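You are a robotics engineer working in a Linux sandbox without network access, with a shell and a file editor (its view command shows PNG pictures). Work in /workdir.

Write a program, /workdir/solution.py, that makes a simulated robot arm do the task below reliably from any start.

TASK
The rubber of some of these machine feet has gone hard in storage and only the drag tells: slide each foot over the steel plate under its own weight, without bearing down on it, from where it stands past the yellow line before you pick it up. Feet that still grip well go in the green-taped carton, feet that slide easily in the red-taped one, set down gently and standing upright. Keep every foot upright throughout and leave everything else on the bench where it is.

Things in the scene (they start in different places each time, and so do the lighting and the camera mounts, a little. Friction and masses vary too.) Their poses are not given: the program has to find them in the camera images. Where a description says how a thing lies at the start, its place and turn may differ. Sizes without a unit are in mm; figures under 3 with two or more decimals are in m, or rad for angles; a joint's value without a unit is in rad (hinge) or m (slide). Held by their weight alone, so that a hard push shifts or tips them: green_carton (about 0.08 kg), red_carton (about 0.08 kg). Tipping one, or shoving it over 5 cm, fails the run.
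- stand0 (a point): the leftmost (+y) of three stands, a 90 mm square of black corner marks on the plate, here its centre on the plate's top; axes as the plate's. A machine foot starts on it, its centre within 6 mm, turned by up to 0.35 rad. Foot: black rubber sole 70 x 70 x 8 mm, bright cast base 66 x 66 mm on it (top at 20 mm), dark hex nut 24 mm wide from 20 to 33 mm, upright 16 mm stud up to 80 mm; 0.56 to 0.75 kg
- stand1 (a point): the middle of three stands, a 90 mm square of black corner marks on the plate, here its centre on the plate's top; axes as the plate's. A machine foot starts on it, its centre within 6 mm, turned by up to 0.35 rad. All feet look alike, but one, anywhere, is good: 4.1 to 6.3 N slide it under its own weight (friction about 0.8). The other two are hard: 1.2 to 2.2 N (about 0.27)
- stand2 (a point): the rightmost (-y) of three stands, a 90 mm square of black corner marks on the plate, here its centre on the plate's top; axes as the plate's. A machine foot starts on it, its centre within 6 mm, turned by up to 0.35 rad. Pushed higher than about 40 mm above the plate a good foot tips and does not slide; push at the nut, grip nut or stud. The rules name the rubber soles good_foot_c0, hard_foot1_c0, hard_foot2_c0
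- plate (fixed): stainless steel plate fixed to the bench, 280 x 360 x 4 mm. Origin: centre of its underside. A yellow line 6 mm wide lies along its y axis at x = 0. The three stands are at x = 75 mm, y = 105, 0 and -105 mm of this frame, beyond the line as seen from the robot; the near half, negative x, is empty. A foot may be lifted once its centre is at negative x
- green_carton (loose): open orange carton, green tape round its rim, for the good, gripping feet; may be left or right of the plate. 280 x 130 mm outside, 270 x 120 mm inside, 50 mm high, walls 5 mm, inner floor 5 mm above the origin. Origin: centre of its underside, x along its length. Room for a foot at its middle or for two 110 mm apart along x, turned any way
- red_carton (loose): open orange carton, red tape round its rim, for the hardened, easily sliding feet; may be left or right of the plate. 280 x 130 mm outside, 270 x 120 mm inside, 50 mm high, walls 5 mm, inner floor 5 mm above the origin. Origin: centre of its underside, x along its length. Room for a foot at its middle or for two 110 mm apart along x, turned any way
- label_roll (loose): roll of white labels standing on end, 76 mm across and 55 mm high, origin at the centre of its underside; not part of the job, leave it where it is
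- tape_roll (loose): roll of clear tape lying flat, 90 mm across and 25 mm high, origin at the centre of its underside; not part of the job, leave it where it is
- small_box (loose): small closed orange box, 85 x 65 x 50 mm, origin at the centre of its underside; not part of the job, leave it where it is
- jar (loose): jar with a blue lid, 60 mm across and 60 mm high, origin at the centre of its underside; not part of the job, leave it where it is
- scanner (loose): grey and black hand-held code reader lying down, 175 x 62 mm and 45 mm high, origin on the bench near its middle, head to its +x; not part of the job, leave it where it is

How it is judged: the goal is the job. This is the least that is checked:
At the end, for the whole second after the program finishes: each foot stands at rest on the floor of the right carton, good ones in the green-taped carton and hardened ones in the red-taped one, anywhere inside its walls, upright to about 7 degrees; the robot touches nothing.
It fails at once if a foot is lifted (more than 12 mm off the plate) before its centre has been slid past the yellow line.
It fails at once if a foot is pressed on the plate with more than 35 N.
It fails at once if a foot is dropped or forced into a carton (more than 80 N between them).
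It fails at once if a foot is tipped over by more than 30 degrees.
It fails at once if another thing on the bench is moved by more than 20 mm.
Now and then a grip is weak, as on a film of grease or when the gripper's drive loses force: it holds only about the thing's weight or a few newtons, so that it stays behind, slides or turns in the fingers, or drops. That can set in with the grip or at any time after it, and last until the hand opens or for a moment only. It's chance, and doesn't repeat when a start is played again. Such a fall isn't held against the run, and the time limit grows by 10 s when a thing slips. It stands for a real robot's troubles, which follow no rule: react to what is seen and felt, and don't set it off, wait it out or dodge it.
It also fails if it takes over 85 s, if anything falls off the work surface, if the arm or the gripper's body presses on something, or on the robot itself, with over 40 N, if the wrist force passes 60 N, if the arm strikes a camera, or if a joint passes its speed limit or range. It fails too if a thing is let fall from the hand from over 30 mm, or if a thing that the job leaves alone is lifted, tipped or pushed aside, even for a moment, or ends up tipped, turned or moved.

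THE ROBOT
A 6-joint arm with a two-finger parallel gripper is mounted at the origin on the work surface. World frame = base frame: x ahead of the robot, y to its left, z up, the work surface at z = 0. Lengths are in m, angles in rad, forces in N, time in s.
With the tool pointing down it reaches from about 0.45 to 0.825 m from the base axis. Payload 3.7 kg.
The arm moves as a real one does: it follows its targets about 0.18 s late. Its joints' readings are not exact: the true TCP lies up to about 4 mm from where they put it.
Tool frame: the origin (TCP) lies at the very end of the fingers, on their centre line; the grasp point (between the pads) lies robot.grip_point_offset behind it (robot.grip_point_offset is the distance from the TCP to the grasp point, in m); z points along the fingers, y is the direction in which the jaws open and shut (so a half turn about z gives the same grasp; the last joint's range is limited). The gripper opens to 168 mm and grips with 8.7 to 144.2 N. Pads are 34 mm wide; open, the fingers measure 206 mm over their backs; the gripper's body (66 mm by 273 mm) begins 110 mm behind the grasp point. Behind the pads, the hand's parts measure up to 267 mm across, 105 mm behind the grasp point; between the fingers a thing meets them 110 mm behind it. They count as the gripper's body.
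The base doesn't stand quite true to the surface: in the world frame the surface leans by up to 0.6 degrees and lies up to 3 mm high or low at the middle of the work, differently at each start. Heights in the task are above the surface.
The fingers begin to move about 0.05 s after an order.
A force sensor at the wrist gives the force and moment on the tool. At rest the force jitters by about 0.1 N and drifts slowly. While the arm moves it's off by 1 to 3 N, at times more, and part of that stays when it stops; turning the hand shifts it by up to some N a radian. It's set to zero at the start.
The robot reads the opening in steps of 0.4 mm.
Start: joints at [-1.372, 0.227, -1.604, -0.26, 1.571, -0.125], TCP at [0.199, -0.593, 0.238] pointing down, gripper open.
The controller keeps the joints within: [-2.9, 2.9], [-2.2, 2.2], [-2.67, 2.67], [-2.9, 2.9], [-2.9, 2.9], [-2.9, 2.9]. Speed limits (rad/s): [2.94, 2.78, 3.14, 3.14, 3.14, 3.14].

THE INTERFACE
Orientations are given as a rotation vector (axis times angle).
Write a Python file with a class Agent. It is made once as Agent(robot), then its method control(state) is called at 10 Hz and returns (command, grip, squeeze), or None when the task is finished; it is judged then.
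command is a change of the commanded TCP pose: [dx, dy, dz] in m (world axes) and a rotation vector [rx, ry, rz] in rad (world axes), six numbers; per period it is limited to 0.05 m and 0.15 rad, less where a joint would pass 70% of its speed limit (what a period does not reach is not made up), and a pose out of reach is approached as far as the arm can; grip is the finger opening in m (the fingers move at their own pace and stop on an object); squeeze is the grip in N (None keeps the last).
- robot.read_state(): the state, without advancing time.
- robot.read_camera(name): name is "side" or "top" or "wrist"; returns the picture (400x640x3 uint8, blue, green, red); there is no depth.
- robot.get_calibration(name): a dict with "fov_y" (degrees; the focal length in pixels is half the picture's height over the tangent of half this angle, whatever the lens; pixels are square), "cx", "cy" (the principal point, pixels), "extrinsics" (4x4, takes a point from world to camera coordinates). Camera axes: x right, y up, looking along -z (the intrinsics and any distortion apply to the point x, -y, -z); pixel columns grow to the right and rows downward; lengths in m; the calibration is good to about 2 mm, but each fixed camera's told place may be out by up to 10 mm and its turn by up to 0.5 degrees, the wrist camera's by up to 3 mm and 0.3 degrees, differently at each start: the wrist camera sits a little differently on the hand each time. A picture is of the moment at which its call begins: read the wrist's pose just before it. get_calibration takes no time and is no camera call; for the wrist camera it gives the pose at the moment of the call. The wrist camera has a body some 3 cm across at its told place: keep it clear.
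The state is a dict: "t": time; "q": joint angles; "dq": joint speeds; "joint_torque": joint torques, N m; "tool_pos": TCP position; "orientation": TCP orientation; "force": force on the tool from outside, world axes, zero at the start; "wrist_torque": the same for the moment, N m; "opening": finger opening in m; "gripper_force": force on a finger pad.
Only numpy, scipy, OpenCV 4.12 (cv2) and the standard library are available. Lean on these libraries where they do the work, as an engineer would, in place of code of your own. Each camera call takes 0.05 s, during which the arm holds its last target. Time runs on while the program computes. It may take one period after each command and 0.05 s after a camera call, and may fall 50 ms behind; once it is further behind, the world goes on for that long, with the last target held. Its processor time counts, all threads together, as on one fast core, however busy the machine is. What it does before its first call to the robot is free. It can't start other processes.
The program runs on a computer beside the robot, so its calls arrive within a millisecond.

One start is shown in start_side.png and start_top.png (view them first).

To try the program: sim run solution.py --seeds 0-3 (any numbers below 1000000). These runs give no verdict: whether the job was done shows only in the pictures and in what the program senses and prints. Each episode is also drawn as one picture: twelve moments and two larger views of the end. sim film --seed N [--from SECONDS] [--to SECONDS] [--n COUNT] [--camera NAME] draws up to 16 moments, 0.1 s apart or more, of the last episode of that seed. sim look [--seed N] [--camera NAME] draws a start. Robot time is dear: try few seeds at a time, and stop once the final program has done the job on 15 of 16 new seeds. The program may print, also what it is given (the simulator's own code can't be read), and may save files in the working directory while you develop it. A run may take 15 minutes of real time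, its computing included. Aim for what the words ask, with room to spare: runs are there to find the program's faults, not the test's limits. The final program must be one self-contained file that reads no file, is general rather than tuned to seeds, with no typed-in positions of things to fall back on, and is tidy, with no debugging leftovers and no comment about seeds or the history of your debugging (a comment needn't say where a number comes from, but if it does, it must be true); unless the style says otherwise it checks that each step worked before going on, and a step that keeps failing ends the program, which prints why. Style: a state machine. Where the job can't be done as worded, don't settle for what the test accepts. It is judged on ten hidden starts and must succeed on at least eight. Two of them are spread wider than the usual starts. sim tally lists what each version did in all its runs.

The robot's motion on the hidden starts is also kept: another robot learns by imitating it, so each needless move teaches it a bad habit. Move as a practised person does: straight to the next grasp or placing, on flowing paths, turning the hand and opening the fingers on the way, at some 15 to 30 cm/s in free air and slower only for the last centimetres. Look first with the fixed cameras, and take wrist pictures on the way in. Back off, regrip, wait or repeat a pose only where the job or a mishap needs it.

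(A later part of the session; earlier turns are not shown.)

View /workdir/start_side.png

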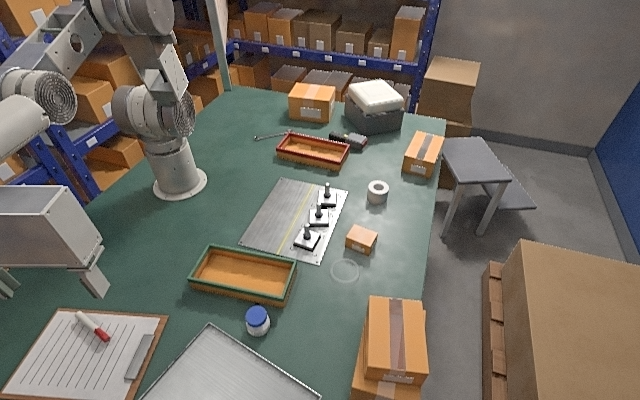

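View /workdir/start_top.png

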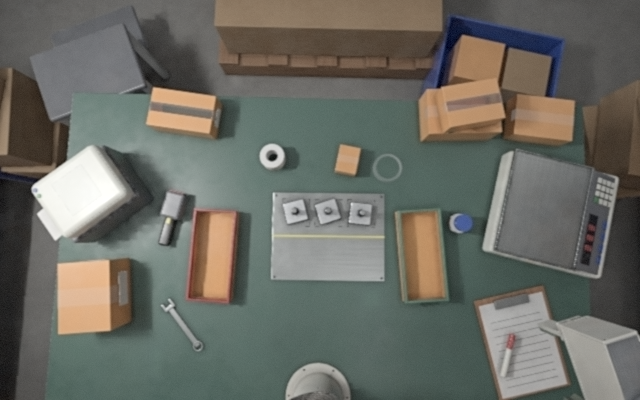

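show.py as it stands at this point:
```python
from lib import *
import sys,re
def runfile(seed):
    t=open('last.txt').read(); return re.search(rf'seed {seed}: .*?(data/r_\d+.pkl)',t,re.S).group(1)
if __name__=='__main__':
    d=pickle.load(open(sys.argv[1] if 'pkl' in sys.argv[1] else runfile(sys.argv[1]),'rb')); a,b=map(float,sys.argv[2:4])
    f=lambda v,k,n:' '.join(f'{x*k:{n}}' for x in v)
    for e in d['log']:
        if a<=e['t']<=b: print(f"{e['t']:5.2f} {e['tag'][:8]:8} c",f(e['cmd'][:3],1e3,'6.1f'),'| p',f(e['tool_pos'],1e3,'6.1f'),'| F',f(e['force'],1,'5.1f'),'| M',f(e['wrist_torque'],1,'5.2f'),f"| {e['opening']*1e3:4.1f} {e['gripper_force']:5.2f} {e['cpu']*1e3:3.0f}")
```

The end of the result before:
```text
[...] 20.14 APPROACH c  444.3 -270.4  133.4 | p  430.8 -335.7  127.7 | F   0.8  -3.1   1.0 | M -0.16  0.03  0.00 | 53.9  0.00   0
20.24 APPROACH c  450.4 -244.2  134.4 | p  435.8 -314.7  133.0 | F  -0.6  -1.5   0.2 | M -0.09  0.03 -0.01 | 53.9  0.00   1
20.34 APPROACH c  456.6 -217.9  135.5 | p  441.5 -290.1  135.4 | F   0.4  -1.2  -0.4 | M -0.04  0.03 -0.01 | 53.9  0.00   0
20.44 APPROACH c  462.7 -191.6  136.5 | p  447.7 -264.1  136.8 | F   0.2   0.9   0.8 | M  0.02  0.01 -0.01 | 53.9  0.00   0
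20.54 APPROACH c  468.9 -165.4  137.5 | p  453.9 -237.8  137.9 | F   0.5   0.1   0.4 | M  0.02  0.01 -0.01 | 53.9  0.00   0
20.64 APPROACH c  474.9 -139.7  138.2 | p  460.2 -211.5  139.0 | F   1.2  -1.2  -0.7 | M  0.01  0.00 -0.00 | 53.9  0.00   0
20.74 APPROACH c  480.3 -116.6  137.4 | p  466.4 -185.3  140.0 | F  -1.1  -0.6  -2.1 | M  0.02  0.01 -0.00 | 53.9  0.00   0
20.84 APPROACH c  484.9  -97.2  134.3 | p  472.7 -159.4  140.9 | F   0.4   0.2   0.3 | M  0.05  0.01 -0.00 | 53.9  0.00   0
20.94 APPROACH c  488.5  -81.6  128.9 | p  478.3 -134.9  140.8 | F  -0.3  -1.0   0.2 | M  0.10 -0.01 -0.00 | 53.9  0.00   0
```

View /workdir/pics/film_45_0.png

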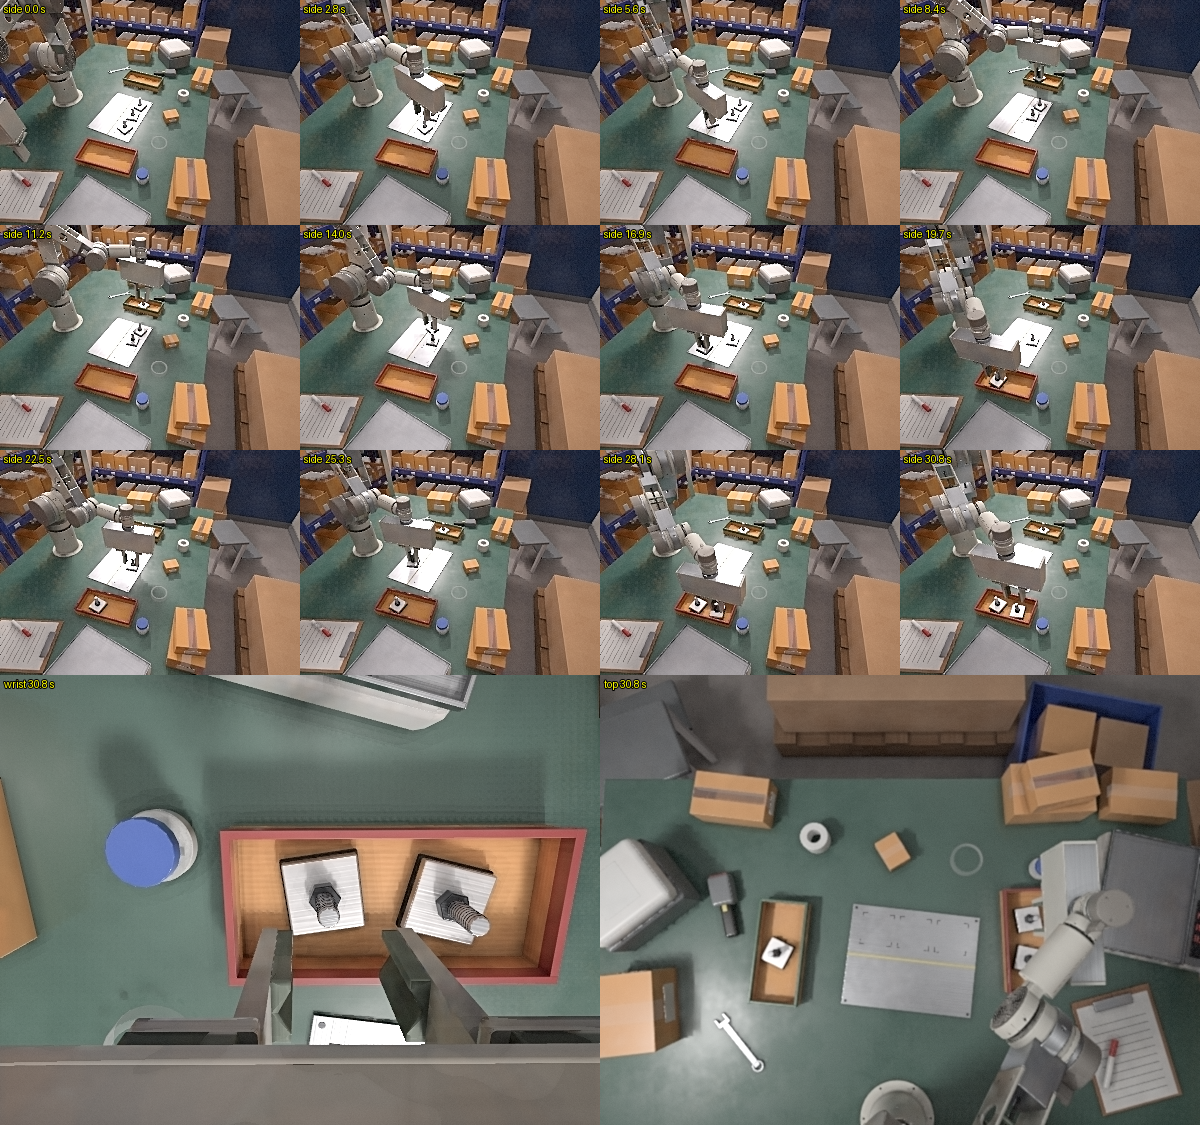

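```bash
cd /workdir; sim film --seed 0 --from 3.7 --to 6.7 --n 16 --camera wrist; python3 show.py 1 0 31 | grep -E "SLIDE|GRIP"
```

```text
picture: /workdir/pics/part_0_0.png
 3.62 SLIDE    c  608.8 -126.3   34.1 | p  610.2 -127.3   60.2 | F   0.4  -0.4  -1.4 | M -0.00 -0.01 -0.00 | 53.9  0.00   0
 3.73 SLIDE    c  606.2 -126.6   30.4 | p  609.9 -127.2   48.8 | F   0.7   0.6  -1.4 | M  0.01 -0.01 -0.02 | 53.9  0.00   0
 3.83 SLIDE    c  601.8 -127.1   28.8 | p  609.0 -126.9   39.8 | F   0.2  -0.2  -1.4 | M  0.01 -0.02 -0.01 | 53.9  0.00   0
 3.92 SLIDE    c  595.7 -127.7   28.3 | p  607.2 -126.5   34.1 | F  -0.2   0.2  -1.2 | M  0.01 -0.03  0.01 | 53.9  0.00   0
 4.03 SLIDE    c  588.8 -128.5   28.3 | p  604.1 -126.8   31.3 | F  -0.8   0.3  -0.6 | M  0.02 -0.04 -0.01 | 53.9  0.00   0
 4.12 SLIDE    c  581.8 -129.3   28.3 | p  599.0 -127.5   29.6 | F   0.0  -0.3  -0.4 | M  0.01 -0.02 -0.01 | 53.9  0.00   0
 4.22 SLIDE    c  574.9 -130.0   28.3 | p  593.0 -128.5   29.5 | F   0.2  -0.3  -0.7 | M  0.01  0.01 -0.00 | 53.9  0.00   0
 4.33 SLIDE    c  567.9 -130.8   28.3 | p  586.7 -129.4   30.0 | F   0.2   0.0  -0.4 | M  0.02 -0.12 -0.01 | 53.9  0.31   0
 4.42 SLIDE    c  561.0 -131.6   28.3 | p  579.8 -130.3   30.0 | F   0.5  -1.0   0.8 | M  0.02 -0.21  0.01 | 53.9  0.41   0
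 4.53 SLIDE    c  554.0 -132.3   28.3 | p  573.0 -131.1   29.9 | F   2.1   0.6   1.3 | M  0.04 -0.33  0.00 | 53.9  0.57   0
 4.62 SLIDE    c  547.0 -133.1   28.3 | p  565.9 -131.8   29.7 | F   1.9  -0.1   1.4 | M  0.03 -0.32  0.01 | 53.9  0.56   0
 4.72 SLIDE    c  540.1 -133.9   28.3 | p  558.8 -132.5   29.5 | F   1.2   0.0   1.5 | M  0.04 -0.32 -0.00 | 53.9  0.55   0
 4.83 SLIDE    c  533.1 -134.7   28.3 | p  551.8 -133.2   29.4 | F   1.1   0.6   1.0 | M  0.04 -0.31  0.00 | 53.9  0.56   0
 4.92 SLIDE    c  526.2 -135.4   28.3 | p  544.8 -134.0   29.4 | F   0.6   0.1   0.5 | M  0.03 -0.31  0.00 | 53.9  0.56   0
 5.03 SLIDE    c  519.7 -136.1   28.3 | p  537.9 -134.7   29.3 | F   0.9  -0.1   1.3 | M  0.05 -0.33  0.00 | 53.9  0.56   1
 5.12 SLIDE    c  514.7 -136.7   28.3 | p  530.9 -135.5   29.3 | F   1.4  -0.1   1.7 | M  0.05 -0.32  0.01 | 53.9  0.55   1
 5.22 SLIDE    c  511.4 -137.1   28.3 | p  524.3 -136.2   29.3 | F   0.9   1.0   1.3 | M  0.03 -0.28 -0.01 | 53.9  0.53   0
 5.33 SLIDE    c  509.9 -137.2   28.3 | p  518.6 -136.9   29.4 | F  -0.2   0.1   1.5 | M  0.04 -0.25  0.01 | 53.9  0.49   0
 5.42 SLIDE    c  509.5 -137.3   28.3 | p  514.4 -137.4   29.4 | F   0.3  -0.3   0.6 | M  0.02 -0.24  0.00 | 53.9  0.49   0
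 5.53 GRIP     c  509.5 -137.3   28.3 | p  511.8 -137.7   29.4 | F   0.8   0.0   1.4 | M  0.02 -0.26  0.00 | 53.9  0.51   0
 5.62 GRIP     c  509.5 -137.3   28.3 | p  510.6 -137.8   29.4 | F   0.8   0.2   1.4 | M  0.01 -0.41 -0.01 | 50.5  0.71   0
 5.72 GRIP     c  509.5 -137.3   28.3 | p  510.0 -137.7   29.2 | F   0.6   0.1   1.1 | M  0.02 -0.31 -0.00 | 37.0  0.52   0
 5.83 GRIP     c  509.5 -137.3   28.3 | p  509.6 -137.7   29.0 | F  -3.1   0.6   5.5 | M  0.21  0.46 -0.01 | 22.4 45.84   1
 5.92 GRIP     c  509.5 -137.3   28.3 | p  509.6 -137.7   29.1 | F   0.5   0.2   0.4 | M  0.05 -0.30  0.00 | 22.1 44.99   0
 6.03 GRIP     c  509.5 -137.3   28.3 | p  509.5 -137.7   29.1 | F   0.4   0.2   0.1 | M  0.08 -0.28 -0.02 | 22.1 44.99   0
12.62 SLIDE    c  599.3  -25.7   33.8 | p  601.1  -26.7   59.8 | F  -0.1   0.1  -0.0 | M  0.01  0.02  0.01 | 53.9  0.00   0
12.72 SLIDE    c  596.7  -26.0   30.2 | p  600.7  -26.6   48.4 | F  -0.6  -1.0   0.4 | M -0.01  0.00 -0.01 | 53.9  0.00   0
12.82 SLIDE    c  592.4  -26.5   28.7 | p  599.7  -26.5   39.6 | F   0.3  -0.1  -0.2 | M -0.01 -0.01 -0.00 | 53.9  0.00   0
12.93 SLIDE    c  586.3  -27.2   28.3 | p  597.8  -26.2   34.0 | F   0.9   0.1  -0.0 | M  0.01 -0.02 -0.01 | 53.9  0.00   0
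13.03 SLIDE    c  579.3  -28.0   28.3 | p  594.6  -26.1   31.2 | F  -0.2   0.3   0.3 | M  0.02 -0.03 -0.00 | 53.9  0.00   0
13.12 SLIDE    c  572.4  -28.8   28.3 | p  589.6  -26.7   29.6 | F   0.4   0.7   0.2 | M  0.02 -0.01  0.00 | 53.9  0.00   0
13.22 SLIDE    c  565.4  -29.6   28.3 | p  583.6  -27.8   29.5 | F   0.9   0.0   0.1 | M  0.00  0.01 -0.01 | 53.9  0.00   0
13.32 SLIDE    c  558.5  -30.3   28.3 | p  577.3  -28.8   30.0 | F   1.0   0.5  -0.7 | M -0.02 -0.10  0.00 | 53.9  0.20   0
13.43 SLIDE    c  551.5  -31.1   28.3 | p  570.4  -29.6   30.0 | F   1.3  -0.1  -0.3 | M  0.05 -0.30  0.00 | 53.9  0.56   0
13.53 SLIDE    c  544.6  -31.9   28.3 | p  563.6  -30.5   29.9 | F   1.5   0.0   0.6 | M  0.04 -0.39  0.01 | 53.9  0.67   0
13.62 SLIDE    c  537.6  -32.7   28.3 | p  556.6  -31.2   29.8 | F   1.6   0.0   1.2 | M  0.05 -0.38  0.00 | 53.9  0.65   0
13.72 SLIDE    c  530.7  -33.5   28.3 | p  549.5  -32.0   29.5 | F   1.1   0.1   0.6 | M  0.04 -0.36  0.00 | 53.9  0.64   0
13.82 SLIDE    c  523.7  -34.3   28.3 | p  542.4  -32.8   29.4 | F   2.1   0.2   0.3 | M  0.05 -0.38  0.01 | 53.9  0.65   0
13.93 SLIDE    c  516.7  -35.1   28.3 | p  535.5  -33.5   29.4 | F   1.2   0.4   1.2 | M  0.05 -0.38  0.02 | 53.9  0.65   0
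14.03 SLIDE    c  510.1  -35.8   28.3 | p  528.5  -34.3   29.4 | F   1.0  -0.2   0.9 | M  0.04 -0.38  0.00 | 53.9  0.65   0
14.12 SLIDE    c  504.7  -36.5   28.3 | p  521.5  -35.1   29.3 | F   1.2   0.3   1.4 | M  0.05 -0.37 -0.01 | 53.9  0.64   1
14.22 SLIDE    c  501.0  -36.9   28.3 | p  514.8  -35.9   29.3 | F   0.7   0.1   2.6 | M  0.04 -0.33  0.01 | 53.9  0.62   0
14.32 SLIDE    c  499.0  -37.1   28.3 | p  508.8  -36.6   29.4 | F   0.3   0.4   1.6 | M  0.03 -0.30  0.01 | 53.9  0.59   0
14.43 SLIDE    c  498.5  -37.2   28.3 | p  504.2  -37.1   29.4 | F   0.9   0.2   0.9 | M  0.03 -0.30  0.02 | 53.9  0.58   0
14.53 GRIP     c  498.5  -37.2   28.3 | p  501.2  -37.5   29.4 | F   0.4   0.6   1.1 | M  0.02 -0.29  0.01 | 53.9  0.60   0
14.62 GRIP     c  498.5  -37.2   28.3 | p  499.8  -37.6   29.4 | F   1.6   0.6   1.6 | M  0.04 -0.45  0.01 | 50.5  0.76   1
14.72 GRIP     c  498.5  -37.2   28.3 | p  499.0  -37.6   29.2 | F   1.2   0.2   1.4 | M  0.03 -0.33  0.01 | 37.0  0.59   0
14.82 GRIP     c  498.5  -37.2   28.3 | p  498.6  -37.6   29.0 | F  -3.5   0.5   6.6 | M  0.13  0.67 -0.01 | 22.4 45.83   0
14.93 GRIP     c  498.5  -37.2   28.3 | p  498.6  -37.6   29.1 | F   1.1   0.4   0.8 | M  0.07 -0.33  0.00 | 22.1 44.99   0
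15.03 GRIP     c  498.5  -37.2   28.3 | p  498.5  -37.6   29.1 | F   1.1   0.2   0.5 | M  0.08 -0.32  0.01 | 22.1 44.99   0
22.02 SLIDE    c  586.1   83.3   33.9 | p  587.8   82.3   59.2 | F  -0.1  -0.0  -0.6 | M  0.00  0.02  0.01 | 53.9  0.00   0
22.12 SLIDE    c  583.5   83.0   30.5 | p  587.3   82.3   47.9 | F   0.6   0.2  -1.5 | M  0.01  0.00 -0.00 | 53.9  0.00   0
22.23 SLIDE    c  579.1   82.5   29.0 | p  586.3   82.3   39.3 | F   1.1  -0.1  -0.7 | M -0.00 -0.01 -0.00 | 53.9  0.00   0
22.32 SLIDE    c  573.0   81.8   28.7 | p  584.5   82.3   34.0 | F   0.5   0.1  -0.9 | M -0.01 -0.03 -0.01 | 53.9  0.00   0
22.43 SLIDE    c  566.1   81.0   28.7 | p  581.3   82.3   31.4 | F   0.8  -0.3  -0.4 | M -0.00 -0.05  0.00 | 53.9  0.00   0
22.52 SLIDE    c  559.1   80.2   28.7 | p  576.2   82.2   29.9 | F   0.1  -0.1   0.2 | M  0.02 -0.01 -0.00 | 53.9  0.00   0
22.62 SLIDE    c  552.2   79.4   28.7 | p  570.2   81.6   29.9 | F  -0.4  -0.0   0.3 | M  0.00  0.01 -0.01 | 53.9  0.00   0
22.73 SLIDE    c  545.2   78.6   28.7 | p  564.1   80.6   30.4 | F   3.4  -0.5  -1.9 | M  0.10 -0.67  0.01 | 53.9  1.30   0
22.82 SLIDE    c  538.2   77.8   28.7 | p  557.2   79.6   30.4 | F   3.5   0.5  -0.6 | M  0.12 -0.80  0.01 | 53.9  1.53   0
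22.93 SLIDE    c  531.3   77.0   28.7 | p  550.5   78.7   30.4 | F   4.0   1.1   0.6 | M  0.13 -1.01  0.01 | 53.9  1.86   1
23.02 SLIDE    c  524.3   76.3   28.7 | p  543.6   77.9   30.3 | F   4.4   0.8   1.3 | M  0.16 -1.23  0.01 | 54.2  2.19   0
23.12 SLIDE    c  517.4   75.5   28.7 | p  536.8   77.1   30.4 | F   4.6   0.5   1.4 | M  0.17 -1.44  0.02 | 54.2  2.52   0
23.23 SLIDE    c  510.4   74.7   28.7 | p  529.9   76.3   30.4 | F   6.2   0.4   3.3 | M  0.18 -1.58  0.03 | 54.2  2.71   0
23.32 SLIDE    c  503.5   73.9   28.7 | p  523.0   75.5   30.4 | F   4.5   0.8   3.6 | M  0.19 -1.61  0.01 | 54.2  2.76   0
23.43 SLIDE    c  497.0   73.1   28.7 | p  516.1   74.7   30.5 | F   5.8   1.3   3.6 | M  0.19 -1.63  0.03 | 54.2  2.82   0
23.52 SLIDE    c  491.9   72.6   28.7 | p  509.2   73.9   30.5 | F   5.9   0.8   3.3 | M  0.20 -1.66  0.02 | 54.2  2.86   0
23.62 SLIDE    c  488.6   72.2   28.7 | p  502.6   73.1   30.6 | F   5.3  -0.1   4.1 | M  0.19 -1.63  0.02 | 54.2  2.84   0
23.73 SLIDE    c  487.0   72.0   28.7 | p  496.9   72.5   30.6 | F   4.1   0.4   3.4 | M  0.17 -1.58  0.02 | 54.2  2.78   0
23.82 SLIDE    c  486.7   72.0   28.7 | p  492.5   72.0   30.7 | F   5.9  -0.0   3.7 | M  0.18 -1.55  0.03 | 54.2  2.74   0
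23.93 GRIP     c  486.7   72.0   28.7 | p  489.8   71.7   30.7 | F   5.3   0.6   3.6 | M  0.19 -1.57  0.03 | 54.2  2.76   0
24.02 GRIP     c  486.7   72.0   28.7 | p  488.5   71.5   30.7 | F   5.7   1.4   4.0 | M  0.22 -1.63  0.02 | 50.9  2.77   0
24.12 GRIP     c  486.7   72.0   28.7 | p  488.1   71.5   30.8 | F   5.9   0.8   5.4 | M  0.25 -1.73  0.02 | 37.0  2.94   0
24.23 GRIP     c  486.7   72.0   28.7 | p  488.1   71.4   30.8 | F  -1.0   0.0  12.3 | M -0.05 -0.27 -0.01 | 22.1 47.14   0
24.32 GRIP     c  486.7   72.0   28.7 | p  488.0   71.4   30.9 | F   3.0   0.6   9.3 | M  0.09 -0.99  0.01 | 21.7 44.99   0
24.43 GRIP     c  486.7   72.0   28.7 | p  488.0   71.4   30.9 | F   3.2   0.5   9.0 | M  0.10 -1.08  0.01 | 21.3 44.99   0
```

View /workdir/pics/part_0_0.png

View /workdir/pics/film_45_1.png

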